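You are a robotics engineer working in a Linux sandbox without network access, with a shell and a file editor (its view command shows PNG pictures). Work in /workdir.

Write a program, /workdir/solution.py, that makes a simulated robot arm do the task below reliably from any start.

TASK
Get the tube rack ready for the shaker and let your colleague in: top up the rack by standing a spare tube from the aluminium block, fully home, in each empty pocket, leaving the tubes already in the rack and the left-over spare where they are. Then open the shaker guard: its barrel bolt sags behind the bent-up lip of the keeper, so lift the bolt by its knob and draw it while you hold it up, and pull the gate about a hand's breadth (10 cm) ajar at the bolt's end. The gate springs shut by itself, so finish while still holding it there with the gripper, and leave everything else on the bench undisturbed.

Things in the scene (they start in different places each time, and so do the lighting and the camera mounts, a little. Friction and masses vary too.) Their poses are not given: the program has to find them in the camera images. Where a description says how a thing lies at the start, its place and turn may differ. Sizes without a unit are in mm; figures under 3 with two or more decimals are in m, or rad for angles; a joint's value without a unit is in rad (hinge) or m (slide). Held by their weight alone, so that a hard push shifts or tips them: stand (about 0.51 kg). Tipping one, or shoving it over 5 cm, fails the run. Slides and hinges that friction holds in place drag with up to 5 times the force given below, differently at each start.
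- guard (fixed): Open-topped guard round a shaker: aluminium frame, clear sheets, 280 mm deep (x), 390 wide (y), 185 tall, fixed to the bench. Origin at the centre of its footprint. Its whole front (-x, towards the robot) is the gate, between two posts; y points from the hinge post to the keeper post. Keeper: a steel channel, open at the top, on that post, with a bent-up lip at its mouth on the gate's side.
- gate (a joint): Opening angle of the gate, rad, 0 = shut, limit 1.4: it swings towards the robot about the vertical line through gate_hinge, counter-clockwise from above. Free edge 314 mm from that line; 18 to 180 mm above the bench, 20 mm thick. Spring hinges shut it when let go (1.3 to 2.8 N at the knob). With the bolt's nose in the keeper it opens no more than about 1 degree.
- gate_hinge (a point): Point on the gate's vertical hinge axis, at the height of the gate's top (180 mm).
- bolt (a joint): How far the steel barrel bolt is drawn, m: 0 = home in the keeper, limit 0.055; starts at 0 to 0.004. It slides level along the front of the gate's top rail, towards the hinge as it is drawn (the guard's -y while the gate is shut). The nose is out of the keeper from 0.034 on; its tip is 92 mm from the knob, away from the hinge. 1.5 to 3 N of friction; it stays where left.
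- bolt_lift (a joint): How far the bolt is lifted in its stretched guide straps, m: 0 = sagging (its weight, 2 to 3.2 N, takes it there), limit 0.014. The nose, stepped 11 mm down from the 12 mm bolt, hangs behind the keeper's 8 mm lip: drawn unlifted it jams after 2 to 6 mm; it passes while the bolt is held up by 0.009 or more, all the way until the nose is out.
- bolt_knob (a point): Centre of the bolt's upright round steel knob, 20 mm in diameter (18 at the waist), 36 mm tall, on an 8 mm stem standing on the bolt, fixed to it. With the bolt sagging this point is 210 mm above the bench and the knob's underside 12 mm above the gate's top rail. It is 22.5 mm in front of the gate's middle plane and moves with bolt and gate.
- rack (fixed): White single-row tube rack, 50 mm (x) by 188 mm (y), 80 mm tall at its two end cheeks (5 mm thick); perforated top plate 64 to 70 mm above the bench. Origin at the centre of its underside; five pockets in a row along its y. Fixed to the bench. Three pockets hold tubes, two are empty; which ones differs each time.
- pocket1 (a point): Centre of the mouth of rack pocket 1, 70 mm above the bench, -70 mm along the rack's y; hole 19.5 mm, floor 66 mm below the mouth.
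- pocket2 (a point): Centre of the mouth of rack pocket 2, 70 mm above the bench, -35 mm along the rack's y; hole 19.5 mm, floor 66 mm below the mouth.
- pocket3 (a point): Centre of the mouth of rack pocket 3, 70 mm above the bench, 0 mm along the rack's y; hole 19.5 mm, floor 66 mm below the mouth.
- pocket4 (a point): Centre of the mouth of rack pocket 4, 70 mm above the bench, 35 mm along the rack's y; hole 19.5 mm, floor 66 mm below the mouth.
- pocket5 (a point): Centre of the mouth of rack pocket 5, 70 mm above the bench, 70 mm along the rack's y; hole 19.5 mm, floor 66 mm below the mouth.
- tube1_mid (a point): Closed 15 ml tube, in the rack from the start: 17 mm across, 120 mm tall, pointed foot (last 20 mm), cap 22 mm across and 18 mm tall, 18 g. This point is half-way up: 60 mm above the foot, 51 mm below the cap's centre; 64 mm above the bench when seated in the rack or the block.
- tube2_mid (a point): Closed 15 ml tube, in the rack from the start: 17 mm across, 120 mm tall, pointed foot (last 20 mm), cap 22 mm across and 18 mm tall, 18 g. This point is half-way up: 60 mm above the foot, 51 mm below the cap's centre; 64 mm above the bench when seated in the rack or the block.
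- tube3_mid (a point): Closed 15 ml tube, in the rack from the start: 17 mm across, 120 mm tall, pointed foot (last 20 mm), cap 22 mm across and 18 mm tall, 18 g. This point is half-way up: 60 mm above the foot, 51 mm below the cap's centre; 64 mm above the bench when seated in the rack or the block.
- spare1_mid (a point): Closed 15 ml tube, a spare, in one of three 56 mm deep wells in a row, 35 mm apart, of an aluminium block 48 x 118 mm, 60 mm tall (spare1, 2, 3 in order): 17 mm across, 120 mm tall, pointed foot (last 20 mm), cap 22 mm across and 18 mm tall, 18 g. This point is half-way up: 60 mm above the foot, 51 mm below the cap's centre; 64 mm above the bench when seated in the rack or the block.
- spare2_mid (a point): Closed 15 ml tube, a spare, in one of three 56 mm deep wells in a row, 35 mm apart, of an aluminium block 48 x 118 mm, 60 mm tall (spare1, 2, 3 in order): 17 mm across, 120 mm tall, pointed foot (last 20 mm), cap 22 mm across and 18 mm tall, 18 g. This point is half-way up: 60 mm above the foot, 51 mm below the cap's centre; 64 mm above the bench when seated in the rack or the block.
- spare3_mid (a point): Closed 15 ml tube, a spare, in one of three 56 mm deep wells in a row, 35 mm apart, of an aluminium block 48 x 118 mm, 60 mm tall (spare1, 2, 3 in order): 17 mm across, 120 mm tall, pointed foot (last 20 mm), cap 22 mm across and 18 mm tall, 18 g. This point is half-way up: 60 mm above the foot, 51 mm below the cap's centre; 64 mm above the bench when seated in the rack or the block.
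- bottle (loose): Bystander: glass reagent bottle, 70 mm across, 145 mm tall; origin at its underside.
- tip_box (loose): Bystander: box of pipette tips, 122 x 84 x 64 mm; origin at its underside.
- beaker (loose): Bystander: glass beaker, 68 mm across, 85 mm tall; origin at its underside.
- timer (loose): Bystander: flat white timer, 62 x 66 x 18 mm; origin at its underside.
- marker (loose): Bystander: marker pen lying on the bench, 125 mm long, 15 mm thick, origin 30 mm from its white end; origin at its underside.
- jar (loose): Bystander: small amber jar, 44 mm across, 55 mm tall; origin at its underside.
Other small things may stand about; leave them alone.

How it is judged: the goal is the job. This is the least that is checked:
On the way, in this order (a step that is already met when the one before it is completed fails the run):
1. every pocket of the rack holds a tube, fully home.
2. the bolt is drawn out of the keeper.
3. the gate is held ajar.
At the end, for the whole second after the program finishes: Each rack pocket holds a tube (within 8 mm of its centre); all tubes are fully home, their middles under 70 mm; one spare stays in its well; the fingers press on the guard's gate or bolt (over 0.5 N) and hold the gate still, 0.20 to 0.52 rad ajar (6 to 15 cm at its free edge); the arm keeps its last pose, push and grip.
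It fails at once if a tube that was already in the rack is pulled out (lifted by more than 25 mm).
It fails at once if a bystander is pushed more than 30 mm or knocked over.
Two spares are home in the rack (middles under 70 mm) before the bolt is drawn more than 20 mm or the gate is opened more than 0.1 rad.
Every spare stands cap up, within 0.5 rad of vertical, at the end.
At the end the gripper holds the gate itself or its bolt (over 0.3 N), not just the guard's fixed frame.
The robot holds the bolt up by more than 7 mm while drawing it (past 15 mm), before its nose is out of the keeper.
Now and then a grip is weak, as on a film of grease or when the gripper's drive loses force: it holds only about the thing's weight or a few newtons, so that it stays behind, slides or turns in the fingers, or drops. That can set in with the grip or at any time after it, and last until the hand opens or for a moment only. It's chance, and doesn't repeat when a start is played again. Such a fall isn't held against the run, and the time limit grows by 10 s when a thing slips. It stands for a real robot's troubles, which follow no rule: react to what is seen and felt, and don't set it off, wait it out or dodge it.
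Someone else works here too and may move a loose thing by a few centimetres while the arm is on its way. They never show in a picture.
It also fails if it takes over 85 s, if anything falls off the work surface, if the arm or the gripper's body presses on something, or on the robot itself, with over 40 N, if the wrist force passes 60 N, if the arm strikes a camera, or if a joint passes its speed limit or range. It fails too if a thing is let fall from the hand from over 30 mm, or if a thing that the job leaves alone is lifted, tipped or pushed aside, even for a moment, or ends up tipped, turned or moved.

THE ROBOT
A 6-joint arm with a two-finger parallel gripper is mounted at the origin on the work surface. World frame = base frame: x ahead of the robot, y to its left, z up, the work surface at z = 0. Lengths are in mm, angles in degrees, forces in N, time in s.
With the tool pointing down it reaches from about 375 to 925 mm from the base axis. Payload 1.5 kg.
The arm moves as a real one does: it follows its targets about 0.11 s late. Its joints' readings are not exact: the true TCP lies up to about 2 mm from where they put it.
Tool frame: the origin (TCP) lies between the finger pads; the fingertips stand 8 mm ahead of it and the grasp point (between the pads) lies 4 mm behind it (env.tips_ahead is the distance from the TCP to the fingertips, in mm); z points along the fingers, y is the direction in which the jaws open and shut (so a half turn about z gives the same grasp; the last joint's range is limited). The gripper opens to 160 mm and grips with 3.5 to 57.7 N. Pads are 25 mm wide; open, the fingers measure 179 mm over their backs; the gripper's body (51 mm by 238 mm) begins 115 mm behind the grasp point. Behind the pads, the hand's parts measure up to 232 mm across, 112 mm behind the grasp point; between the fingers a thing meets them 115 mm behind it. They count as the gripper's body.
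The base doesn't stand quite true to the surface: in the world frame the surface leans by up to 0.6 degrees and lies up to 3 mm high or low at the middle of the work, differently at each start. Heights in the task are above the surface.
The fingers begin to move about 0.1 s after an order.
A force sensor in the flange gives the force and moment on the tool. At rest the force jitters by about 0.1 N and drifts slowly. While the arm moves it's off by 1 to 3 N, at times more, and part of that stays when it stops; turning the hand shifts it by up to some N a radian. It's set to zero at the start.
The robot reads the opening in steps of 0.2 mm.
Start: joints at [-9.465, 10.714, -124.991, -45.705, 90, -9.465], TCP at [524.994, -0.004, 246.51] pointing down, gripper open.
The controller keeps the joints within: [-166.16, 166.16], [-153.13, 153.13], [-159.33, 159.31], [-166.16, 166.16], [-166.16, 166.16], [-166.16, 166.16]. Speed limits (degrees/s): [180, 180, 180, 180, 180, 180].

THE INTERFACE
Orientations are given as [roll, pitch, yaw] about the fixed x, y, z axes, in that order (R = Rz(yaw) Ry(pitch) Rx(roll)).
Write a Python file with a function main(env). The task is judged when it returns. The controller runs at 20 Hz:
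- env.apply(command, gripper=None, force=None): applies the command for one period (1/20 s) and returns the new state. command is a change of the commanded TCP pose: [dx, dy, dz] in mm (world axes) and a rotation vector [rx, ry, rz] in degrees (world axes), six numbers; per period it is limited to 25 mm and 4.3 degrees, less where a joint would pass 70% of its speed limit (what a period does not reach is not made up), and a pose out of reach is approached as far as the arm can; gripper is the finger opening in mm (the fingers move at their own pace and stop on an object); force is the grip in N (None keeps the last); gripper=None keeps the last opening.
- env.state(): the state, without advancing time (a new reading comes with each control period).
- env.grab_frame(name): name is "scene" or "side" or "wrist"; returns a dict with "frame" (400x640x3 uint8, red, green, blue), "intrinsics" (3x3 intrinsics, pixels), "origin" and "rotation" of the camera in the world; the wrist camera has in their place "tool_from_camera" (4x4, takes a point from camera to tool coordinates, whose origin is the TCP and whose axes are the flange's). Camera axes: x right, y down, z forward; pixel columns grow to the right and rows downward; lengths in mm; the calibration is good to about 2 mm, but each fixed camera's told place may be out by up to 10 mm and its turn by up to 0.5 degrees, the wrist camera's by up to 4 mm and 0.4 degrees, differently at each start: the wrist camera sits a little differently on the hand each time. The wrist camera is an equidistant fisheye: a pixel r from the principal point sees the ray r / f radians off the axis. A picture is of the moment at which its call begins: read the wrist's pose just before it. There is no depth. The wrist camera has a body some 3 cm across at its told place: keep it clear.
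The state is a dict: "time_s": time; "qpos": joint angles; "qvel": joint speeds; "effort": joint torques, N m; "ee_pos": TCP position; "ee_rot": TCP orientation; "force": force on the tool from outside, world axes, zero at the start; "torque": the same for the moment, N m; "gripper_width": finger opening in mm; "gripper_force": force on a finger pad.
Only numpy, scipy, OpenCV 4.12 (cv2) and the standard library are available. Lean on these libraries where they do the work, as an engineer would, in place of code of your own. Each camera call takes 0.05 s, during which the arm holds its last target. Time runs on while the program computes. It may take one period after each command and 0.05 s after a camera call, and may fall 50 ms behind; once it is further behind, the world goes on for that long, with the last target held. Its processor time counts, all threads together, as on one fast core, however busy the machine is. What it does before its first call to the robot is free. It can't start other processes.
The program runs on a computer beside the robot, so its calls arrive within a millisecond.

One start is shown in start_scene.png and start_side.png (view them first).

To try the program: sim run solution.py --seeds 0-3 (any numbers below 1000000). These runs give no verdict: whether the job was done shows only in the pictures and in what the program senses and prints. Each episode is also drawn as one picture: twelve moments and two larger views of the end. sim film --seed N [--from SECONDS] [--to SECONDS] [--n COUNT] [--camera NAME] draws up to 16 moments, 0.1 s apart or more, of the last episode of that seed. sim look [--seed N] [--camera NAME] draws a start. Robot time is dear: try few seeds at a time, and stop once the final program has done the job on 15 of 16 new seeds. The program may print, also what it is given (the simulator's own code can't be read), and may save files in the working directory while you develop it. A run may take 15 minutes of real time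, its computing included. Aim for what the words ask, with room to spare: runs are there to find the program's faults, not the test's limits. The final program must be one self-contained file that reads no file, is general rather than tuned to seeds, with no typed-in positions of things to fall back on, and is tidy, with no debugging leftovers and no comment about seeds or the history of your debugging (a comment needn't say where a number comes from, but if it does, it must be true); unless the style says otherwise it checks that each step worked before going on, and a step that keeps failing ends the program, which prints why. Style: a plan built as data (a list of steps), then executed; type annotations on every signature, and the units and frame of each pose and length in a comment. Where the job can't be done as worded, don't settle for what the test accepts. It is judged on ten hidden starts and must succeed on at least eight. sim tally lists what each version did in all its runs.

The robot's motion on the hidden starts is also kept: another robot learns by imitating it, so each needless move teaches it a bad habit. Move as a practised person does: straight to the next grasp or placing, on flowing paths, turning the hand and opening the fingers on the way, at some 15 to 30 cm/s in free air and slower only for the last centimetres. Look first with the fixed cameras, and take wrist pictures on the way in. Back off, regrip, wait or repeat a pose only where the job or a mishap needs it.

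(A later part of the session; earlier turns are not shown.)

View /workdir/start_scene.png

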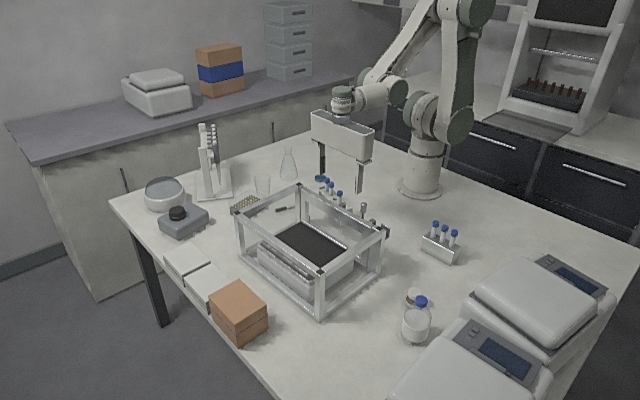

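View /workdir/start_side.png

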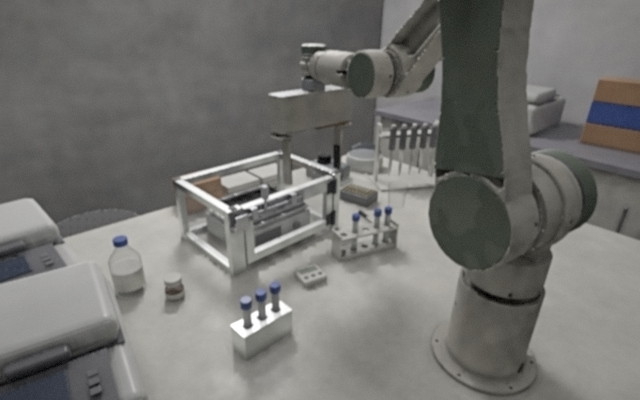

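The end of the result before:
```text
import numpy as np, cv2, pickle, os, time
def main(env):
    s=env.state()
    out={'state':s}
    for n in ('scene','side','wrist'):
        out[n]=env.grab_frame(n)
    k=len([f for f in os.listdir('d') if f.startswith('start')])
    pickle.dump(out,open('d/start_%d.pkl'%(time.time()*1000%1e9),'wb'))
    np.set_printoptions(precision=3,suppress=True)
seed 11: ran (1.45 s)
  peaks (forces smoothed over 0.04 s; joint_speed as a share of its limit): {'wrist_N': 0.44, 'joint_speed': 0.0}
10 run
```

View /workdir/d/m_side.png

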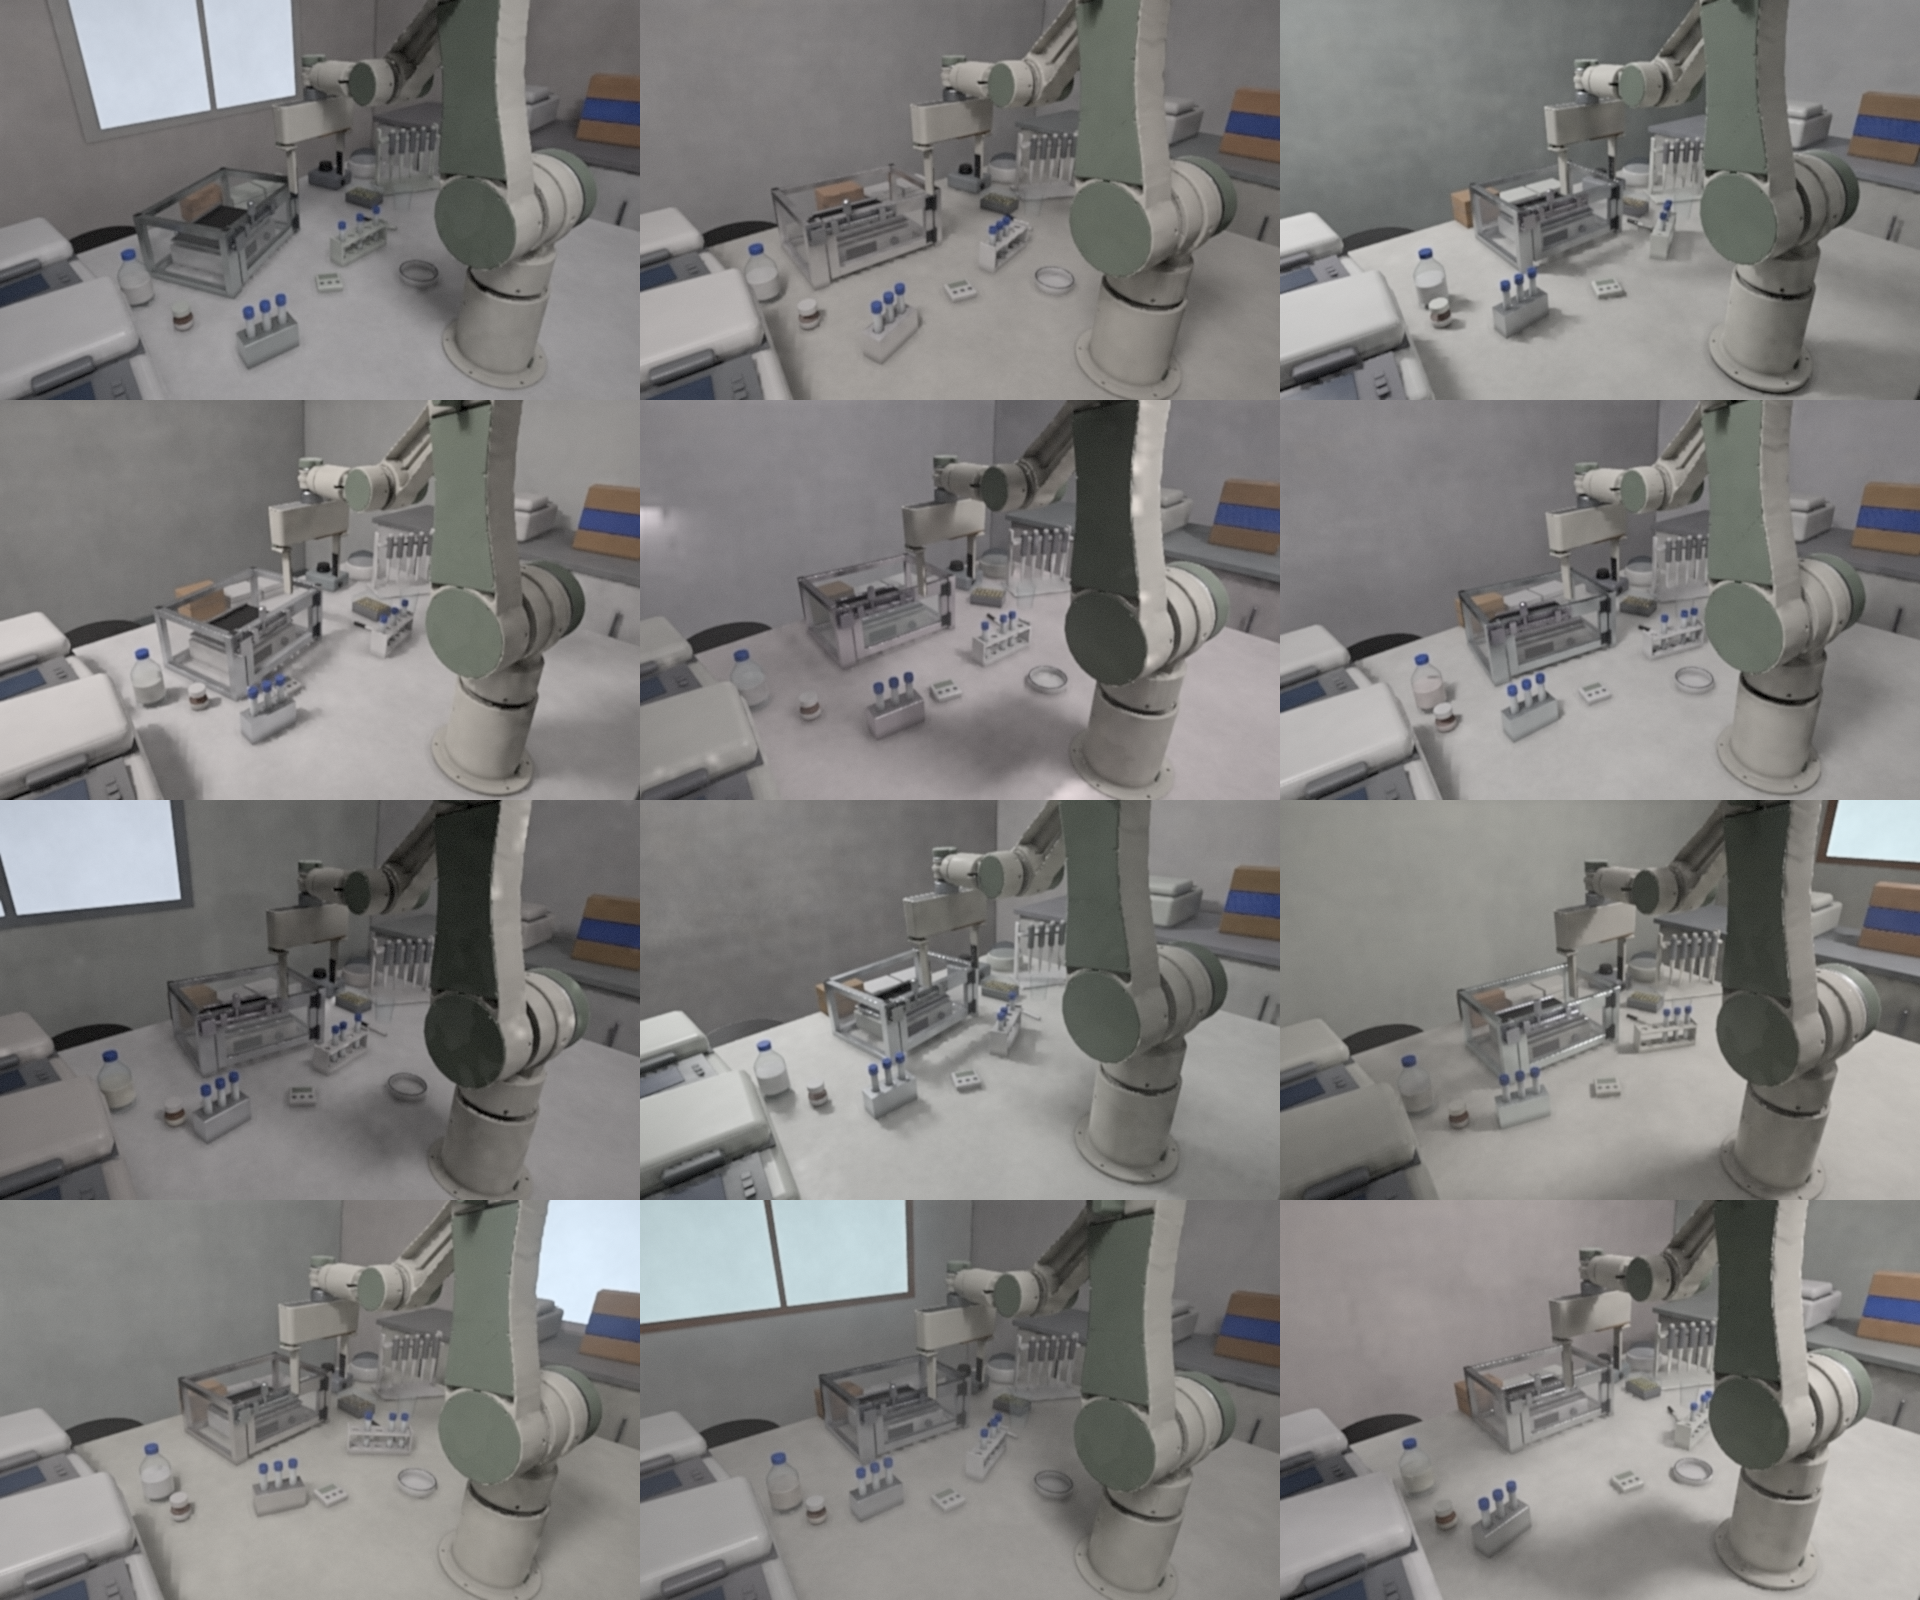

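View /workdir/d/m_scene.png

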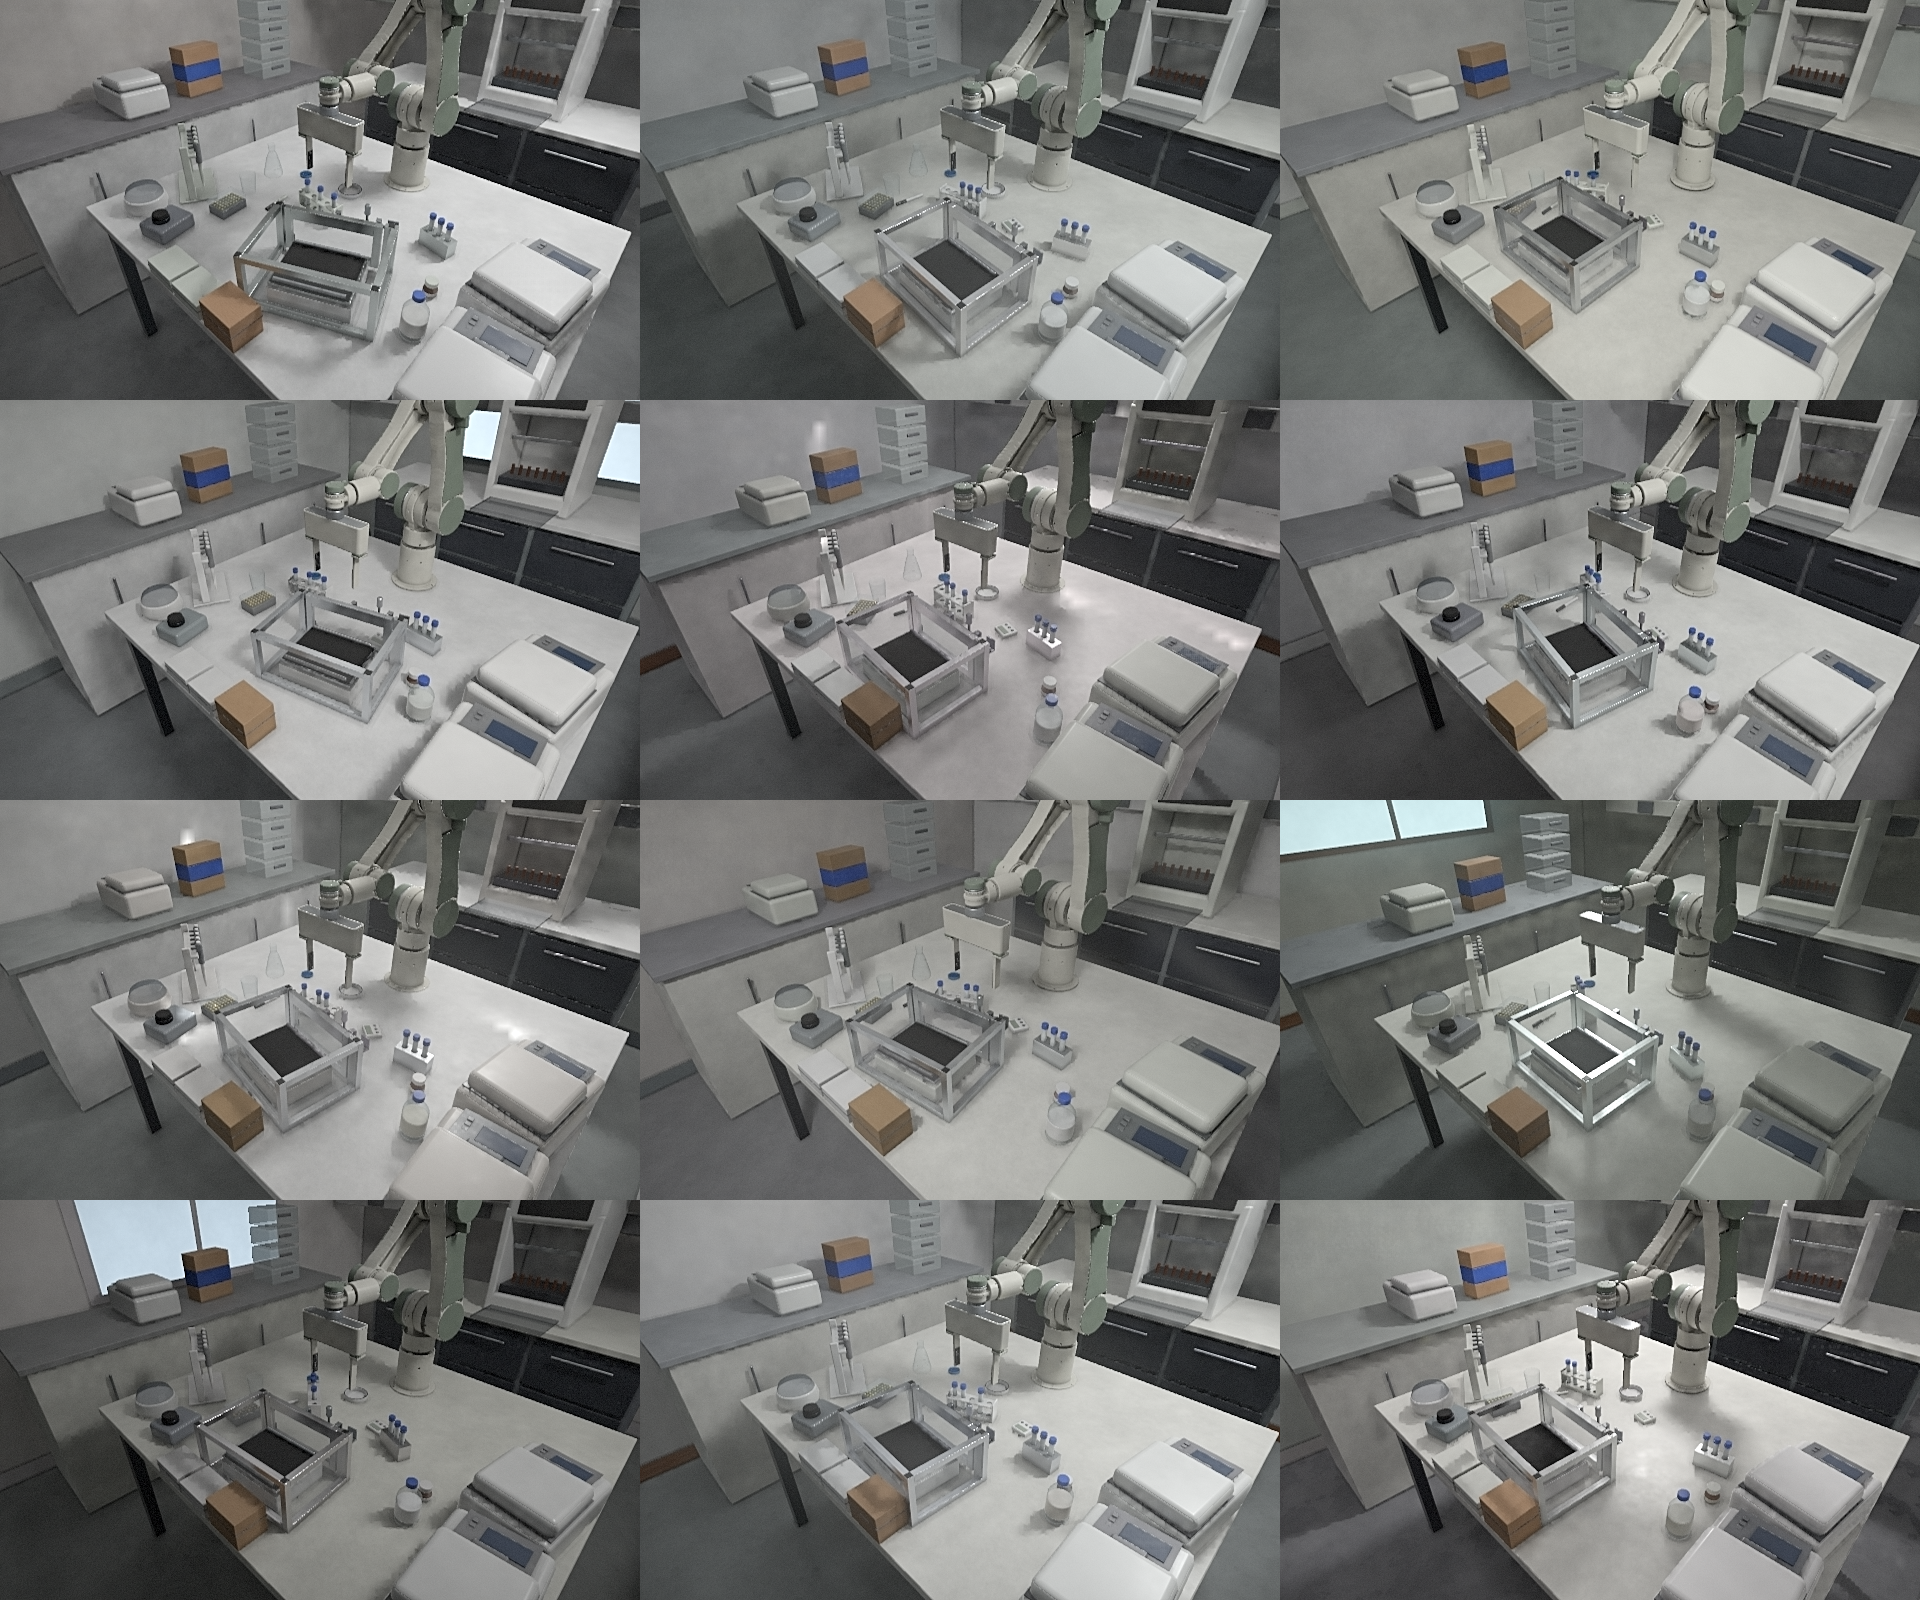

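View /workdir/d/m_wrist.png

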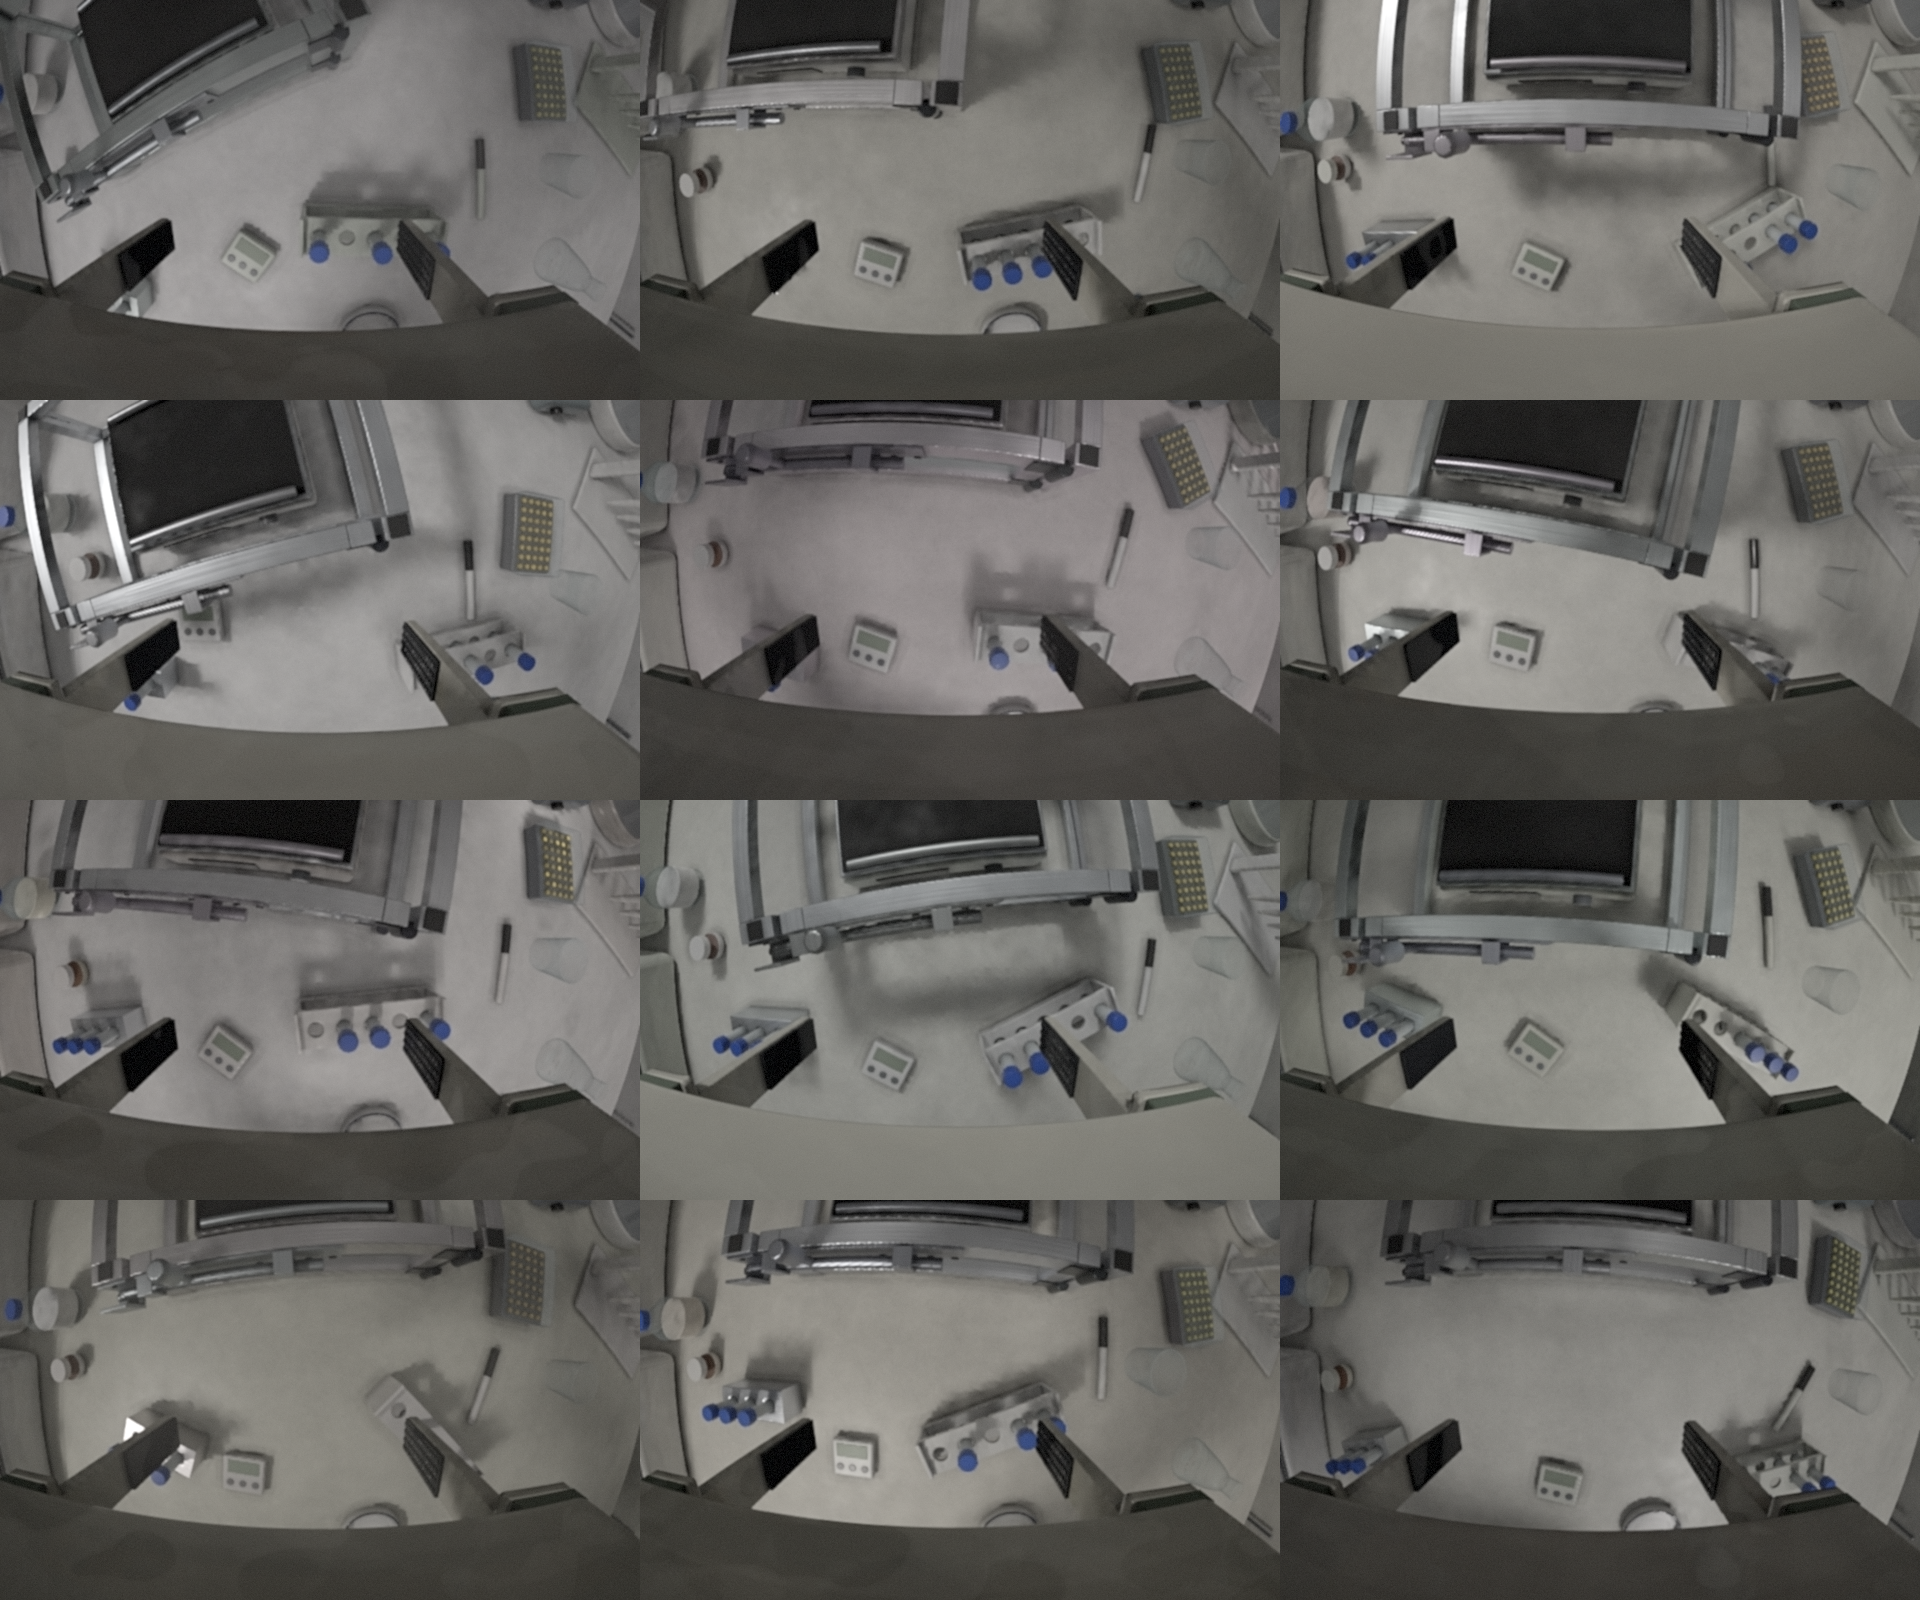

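```bash
cd /workdir; cat > lib.py <<'E'
import pickle,glob,cv2,numpy as np
from scipy.spatial.transform import Rotation as Ro
np.set_printoptions(precision=2,suppress=True,linewidth=160)
def rot(r): return Ro.from_euler('xyz',r,degrees=True).as_matrix()
class V:
    def __init__(s,f,st=None):
        s.im=f['frame'];s.K=f['intrinsics'];s.fish='tool_from_camera' in f
        if s.fish:
            T=f['tool_from_camera'];R=rot(st['ee_rot']);s.R=R@T[:3,:3];s.o=st['ee_pos']+R@T[:3,3]
        else: s.R=rot(f['rotation']);s.o=f['origin']
    def proj(s,P):
        c=(np.asarray(P,float)-s.o)@s.R
        if s.fish:
            r=np.hypot(c[...,0],c[...,1]);k=np.arctan2(r,c[...,2])/np.maximum(r,1e-9)
        else: k=1/c[...,2]
        return c[...,:2]*k[...,None]*s.K[0,0]+s.K[:2,2]
    def ray(s,p):
        q=(np.asarray(p,float)-s.K[:2,2])/s.K[0,0]
        if s.fish:
            t=np.linalg.norm(q,axis=-1,keepdims=True);d=np.concatenate([q*np.sinc(t/np.pi),np.cos(t)],-1)
        else: d=np.concatenate([q,np.ones_like(q[...,:1])],-1)
        return d@s.R.T
    def plane(s,p,z):
        d=s.ray(p);return s.o+d*((z-s.o[2])/d[...,2:])
    def ortho(s,z,x0,x1,y0,y1,res):
        X,Y=np.meshgrid(np.arange(x1,x0,-res),np.arange(y1,y0,-res),indexing='ij')
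        p=s.proj(np.stack([X,Y,np.full_like(X,z,dtype=float)],-1)).astype(np.float32)
        return cv2.remap(s.im,p[...,0],p[...,1],cv2.INTER_CUBIC)
def starts():
    out=[]
    for f in sorted(glob.glob('d/start_*.pkl')):
        d=pickle.load(open(f,'rb'));out.append({n:V(d[n],d['state']) for n in('scene','side','wrist')})
    return out
def tile(ims,n):
    while len(ims)%n: ims=ims+[np.zeros_like(ims[0])]
    return np.vstack([np.hstack(ims[i:i+n]) for i in range(0,len(ims),n)])
def save(f,im): cv2.imwrite(f,np.ascontiguousarray(im[...,::-1]) if im.ndim==3 else im)
E
cat > a.py <<'E'
from lib import *
S=starts()
for i,s in enumerate(S):
  for n in ('side','scene'):
    v=s[n];im=v.im.astype(np.float32)
    b=(im[...,2]-(im[...,0]+im[...,1])/2)/(im.sum(2)/3+20)
    k,l,st,c=cv2.connectedComponentsWithStats((b>.3).astype(np.uint8))
    P=v.plane(c[1:],115)
    print(i,n,[(int(p[0]),int(p[1]),int(a)) for p,a in zip(P,st[1:,4]) if 200<p[0]<900 and abs(p[1])<550 and a>5])
save('d/o.png',tile([s['scene'].ortho(185,400,1050,-300,400,1.5) for s in S],4))
save('d/o2.png',tile([S[i]['wrist'].ortho(185,500,750,-230,330,.6) for i in (0,1,2,3,5,7)],2))
E
python3 a.py
```

View /workdir/d/o.png

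View /workdir/d/o2.png

```text
0 side [(442, -162, 30), (442, -91, 34), (445, -22, 37), (704, 447, 113), (314, 293, 83), (320, 327, 97), (327, 361, 93)]
0 scene [(429, -196, 46), (465, -154, 22), (468, -84, 18), (470, -16, 19), (333, 298, 28), (337, 331, 27), (346, 365, 28), (674, 452, 115)]
1 side [(415, -70, 128), (711, 458, 111), (358, 293, 72), (348, 326, 79), (339, 359, 91)]
1 scene [(385, -220, 16), (415, -122, 9), (409, -88, 7), (401, -56, 8), (338, 283, 13), (327, 315, 14), (317, 350, 15), (643, 449, 88)]
2 side [(466, -282, 34), (422, -206, 14), (678, 400, 84), (428, 260, 52), (426, 296, 43), (424, 332, 52)]
2 scene [(480, -286, 16), (461, -256, 12), (420, -205, 41), (433, 266, 25), (430, 299, 29), (429, 333, 33), (613, 405, 94)]
3 side [(435, -288, 11), (422, -220, 15), (413, -157, 30), (702, 425, 97), (382, 245, 61), (385, 278, 67), (386, 313, 67)]
3 scene [(447, -273, 16), (424, -193, 54), (417, -141, 18), (376, 251, 29), (377, 284, 31), (378, 319, 31), (626, 430, 100)]
4 side [(427, -161, 14), (431, -129, 11), (436, -60, 17), (729, 464, 89), (393, 230, 25), (399, 264, 32), (407, 297, 38)]
4 scene [(394, -221, 22)]
5 side [(378, -274, 24), (389, -242, 24), (412, -178, 22), (710, 411, 101), (425, 254, 53), (428, 289, 65), (433, 323, 69)]
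5 scene [(389, -278, 35), (405, -213, 40), (416, 244, 30), (418, 279, 30), (420, 314, 33), (637, 406, 100)]
6 side [(492, -171, 24), (480, -77, 62), (734, 451, 114), (465, 276, 62), (463, 312, 69), (460, 348, 77)]
6 scene [(412, -221, 17)]
7 side [(490, -202, 8), (434, -95, 39), (742, 448, 60), (456, 237, 47), (457, 272, 47), (459, 306, 43)]
7 scene [(396, -208, 22), (473, -204, 15), (426, -110, 18), (407, -82, 15), (432, 236, 29), (434, 271, 34), (434, 306, 33), (658, 445, 117)]
8 side [(702, 434, 56), (462, 237, 8), (472, 272, 6), (485, 305, 12)]
8 scene [(652, 444, 21)]
9 side [(449, -113, 17), (403, -162, 7), (379, -186, 14), (661, 420, 74), (400, 201, 29), (413, 233, 33), (426, 264, 31)]
9 scene [(412, -195, 50), (470, -132, 17), (425, 206, 53), (441, 251, 24), (630, 409, 89)]
10 side [(469, -100, 41), (440, -21, 13), (673, 439, 92), (496, 286, 16), (496, 322, 39)]
10 scene [(471, -89, 7), (492, 286, 9), (494, 319, 17), (616, 435, 74)]
11 side [(394, -340, 41), (376, -255, 9), (742, 430, 79), (421, 336, 30), (414, 372, 40), (408, 407, 56)]
11 scene [(385, -359, 7), (414, 334, 12), (409, 368, 17), (401, 401, 21), (674, 427, 65)]
```

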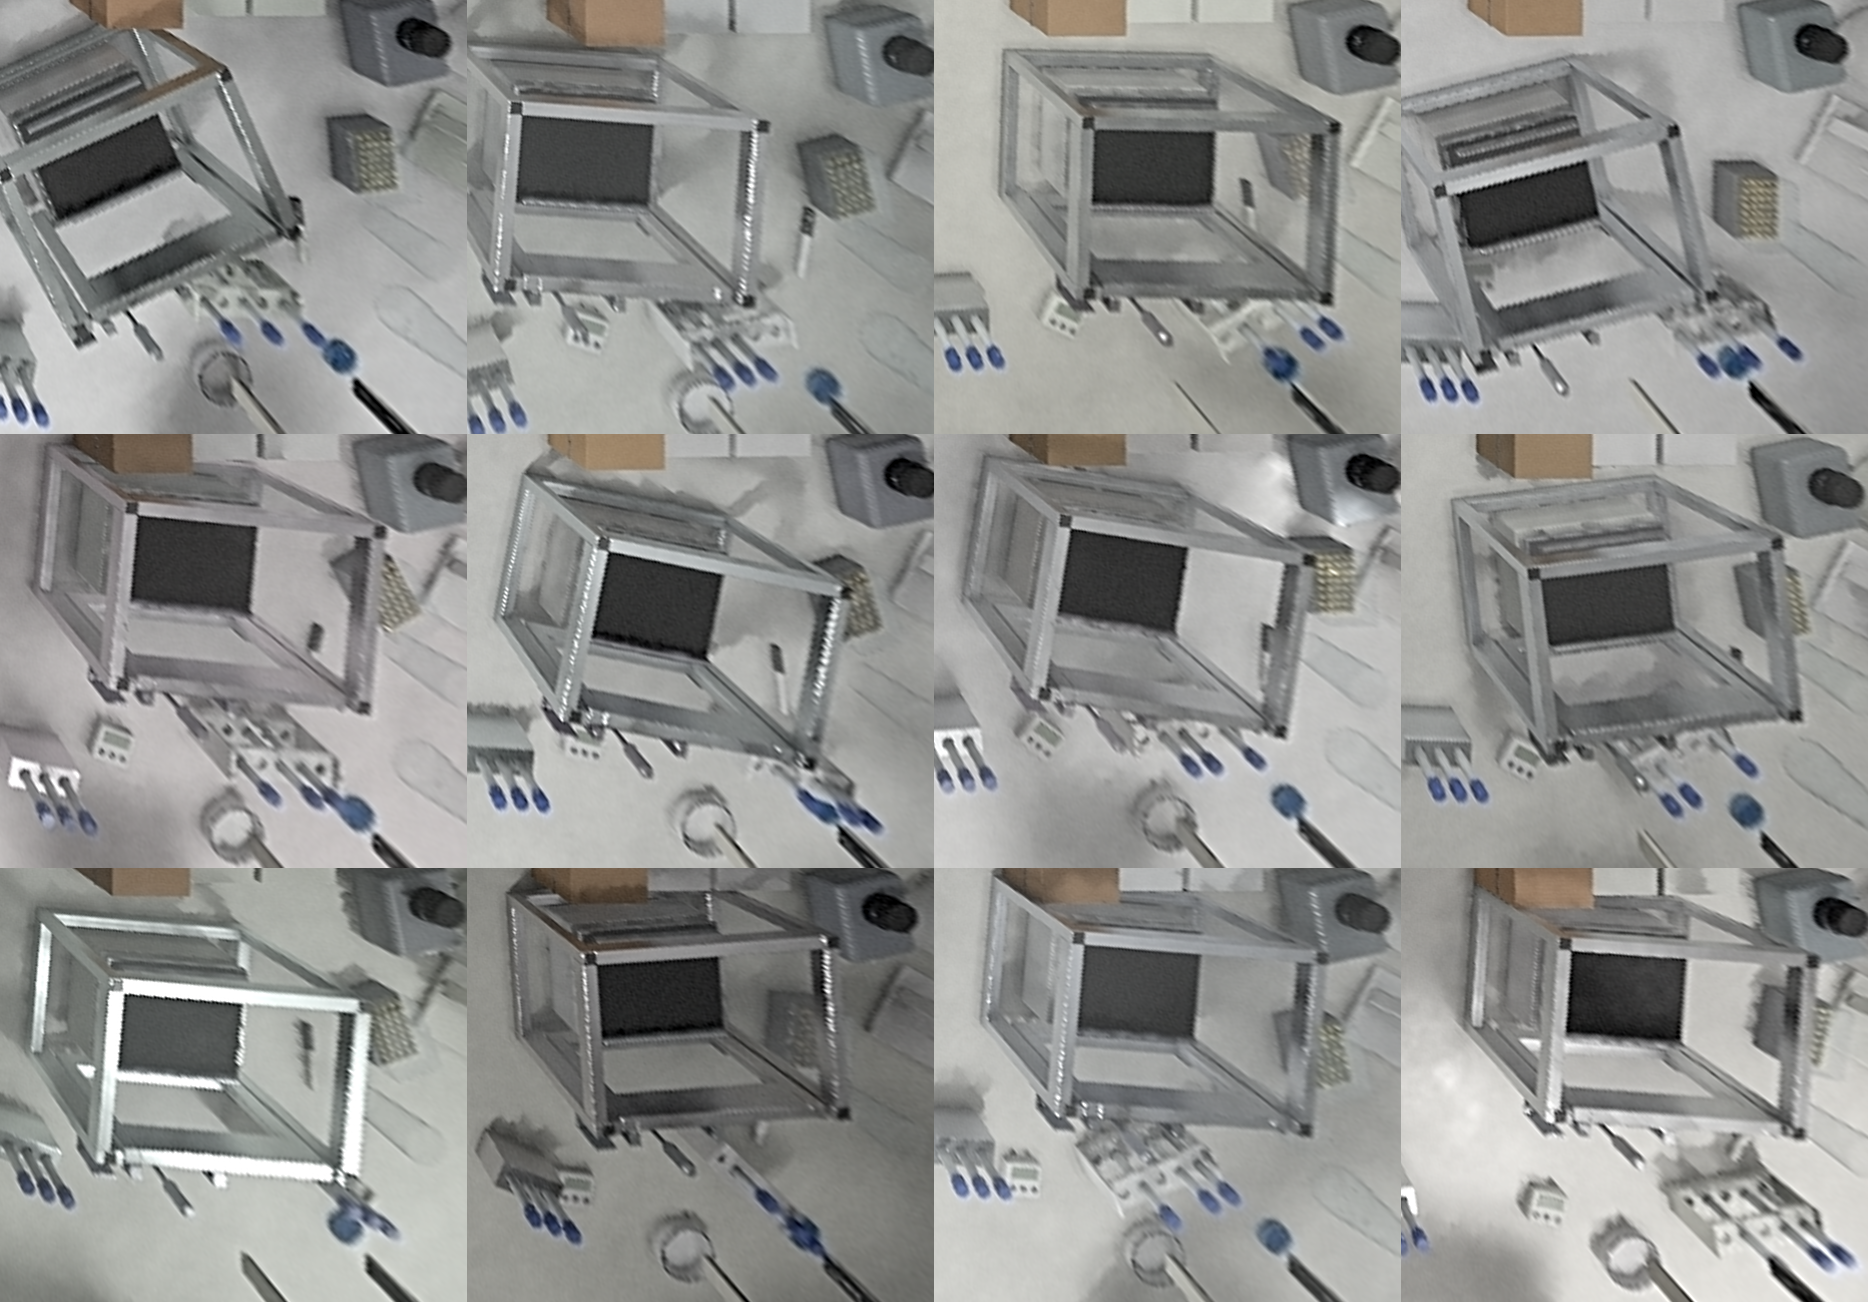

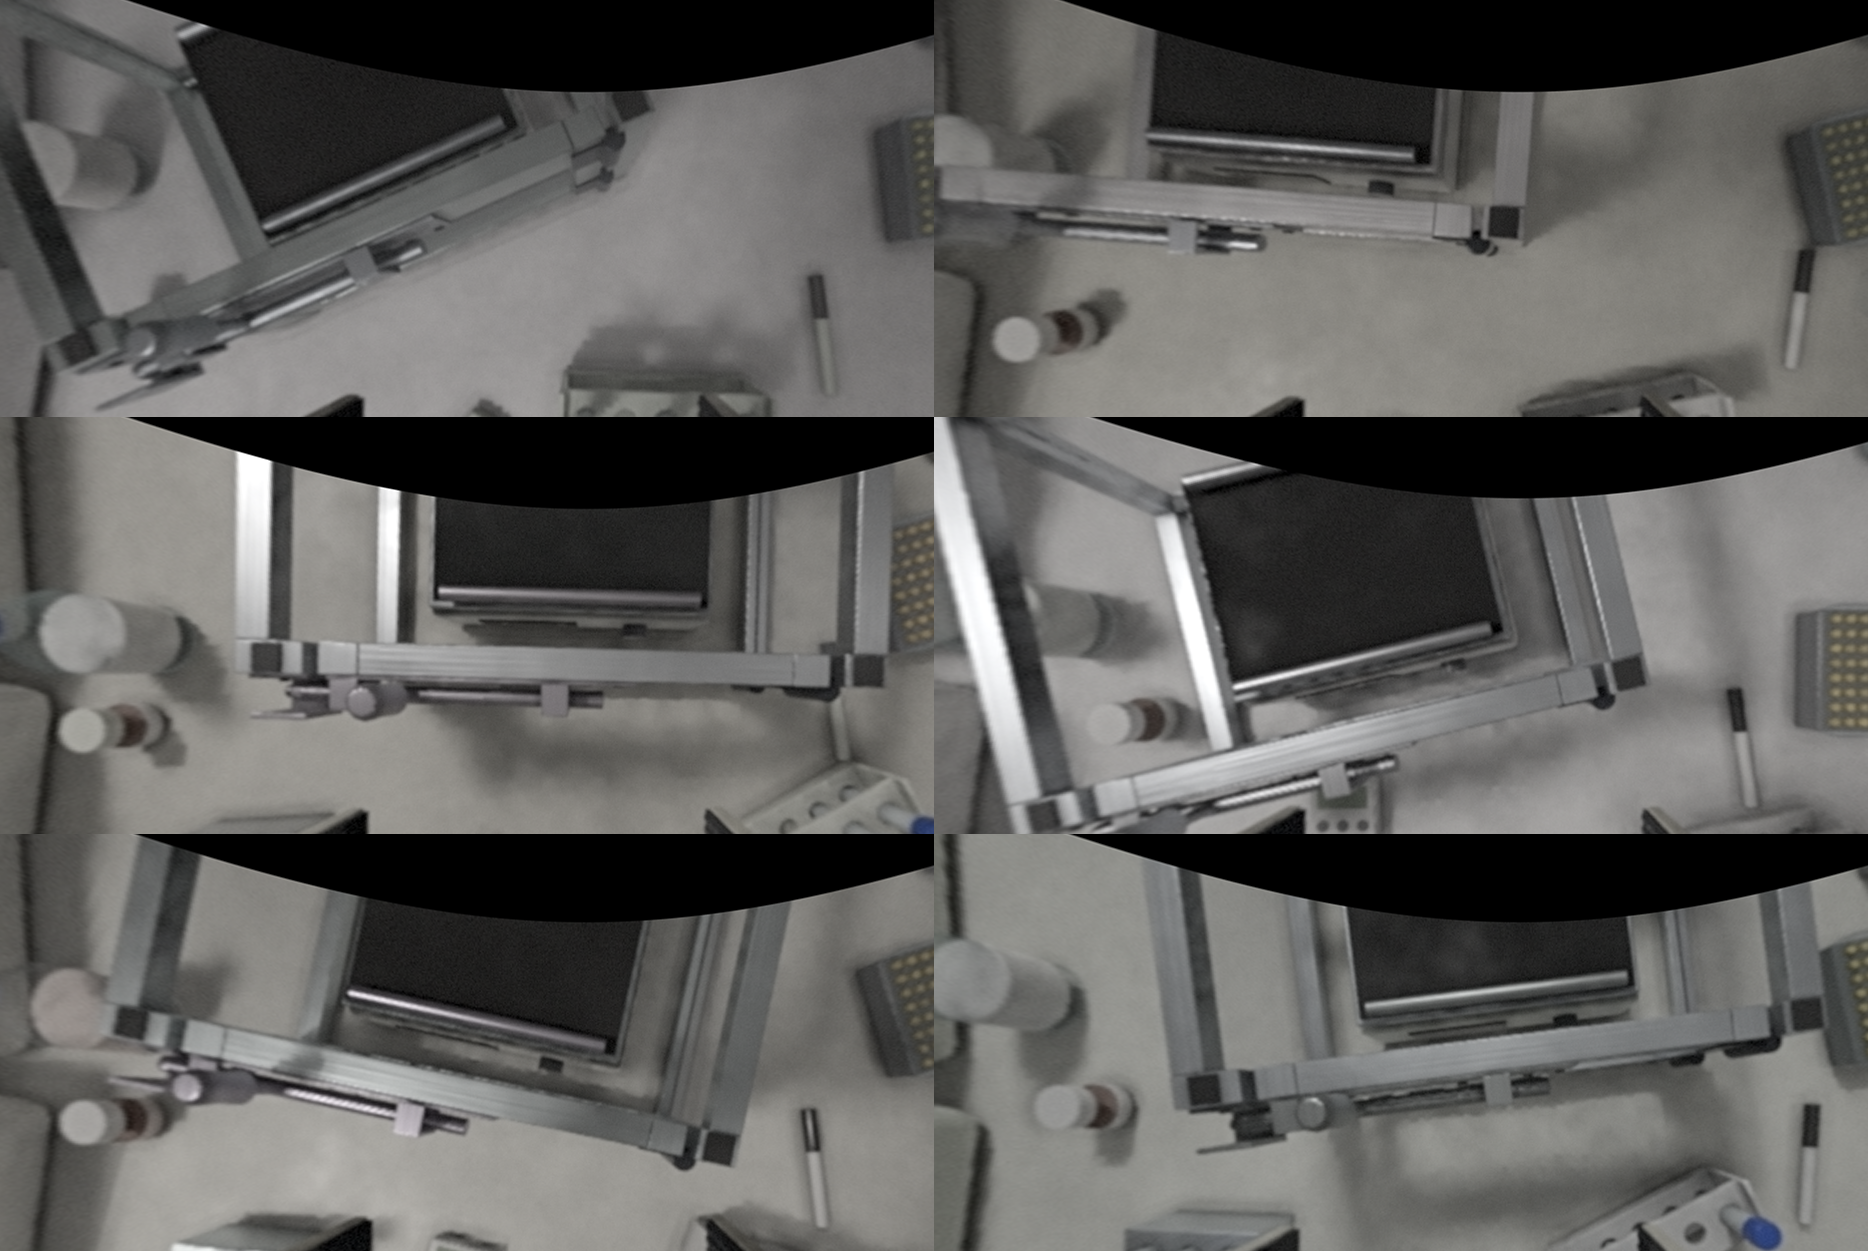

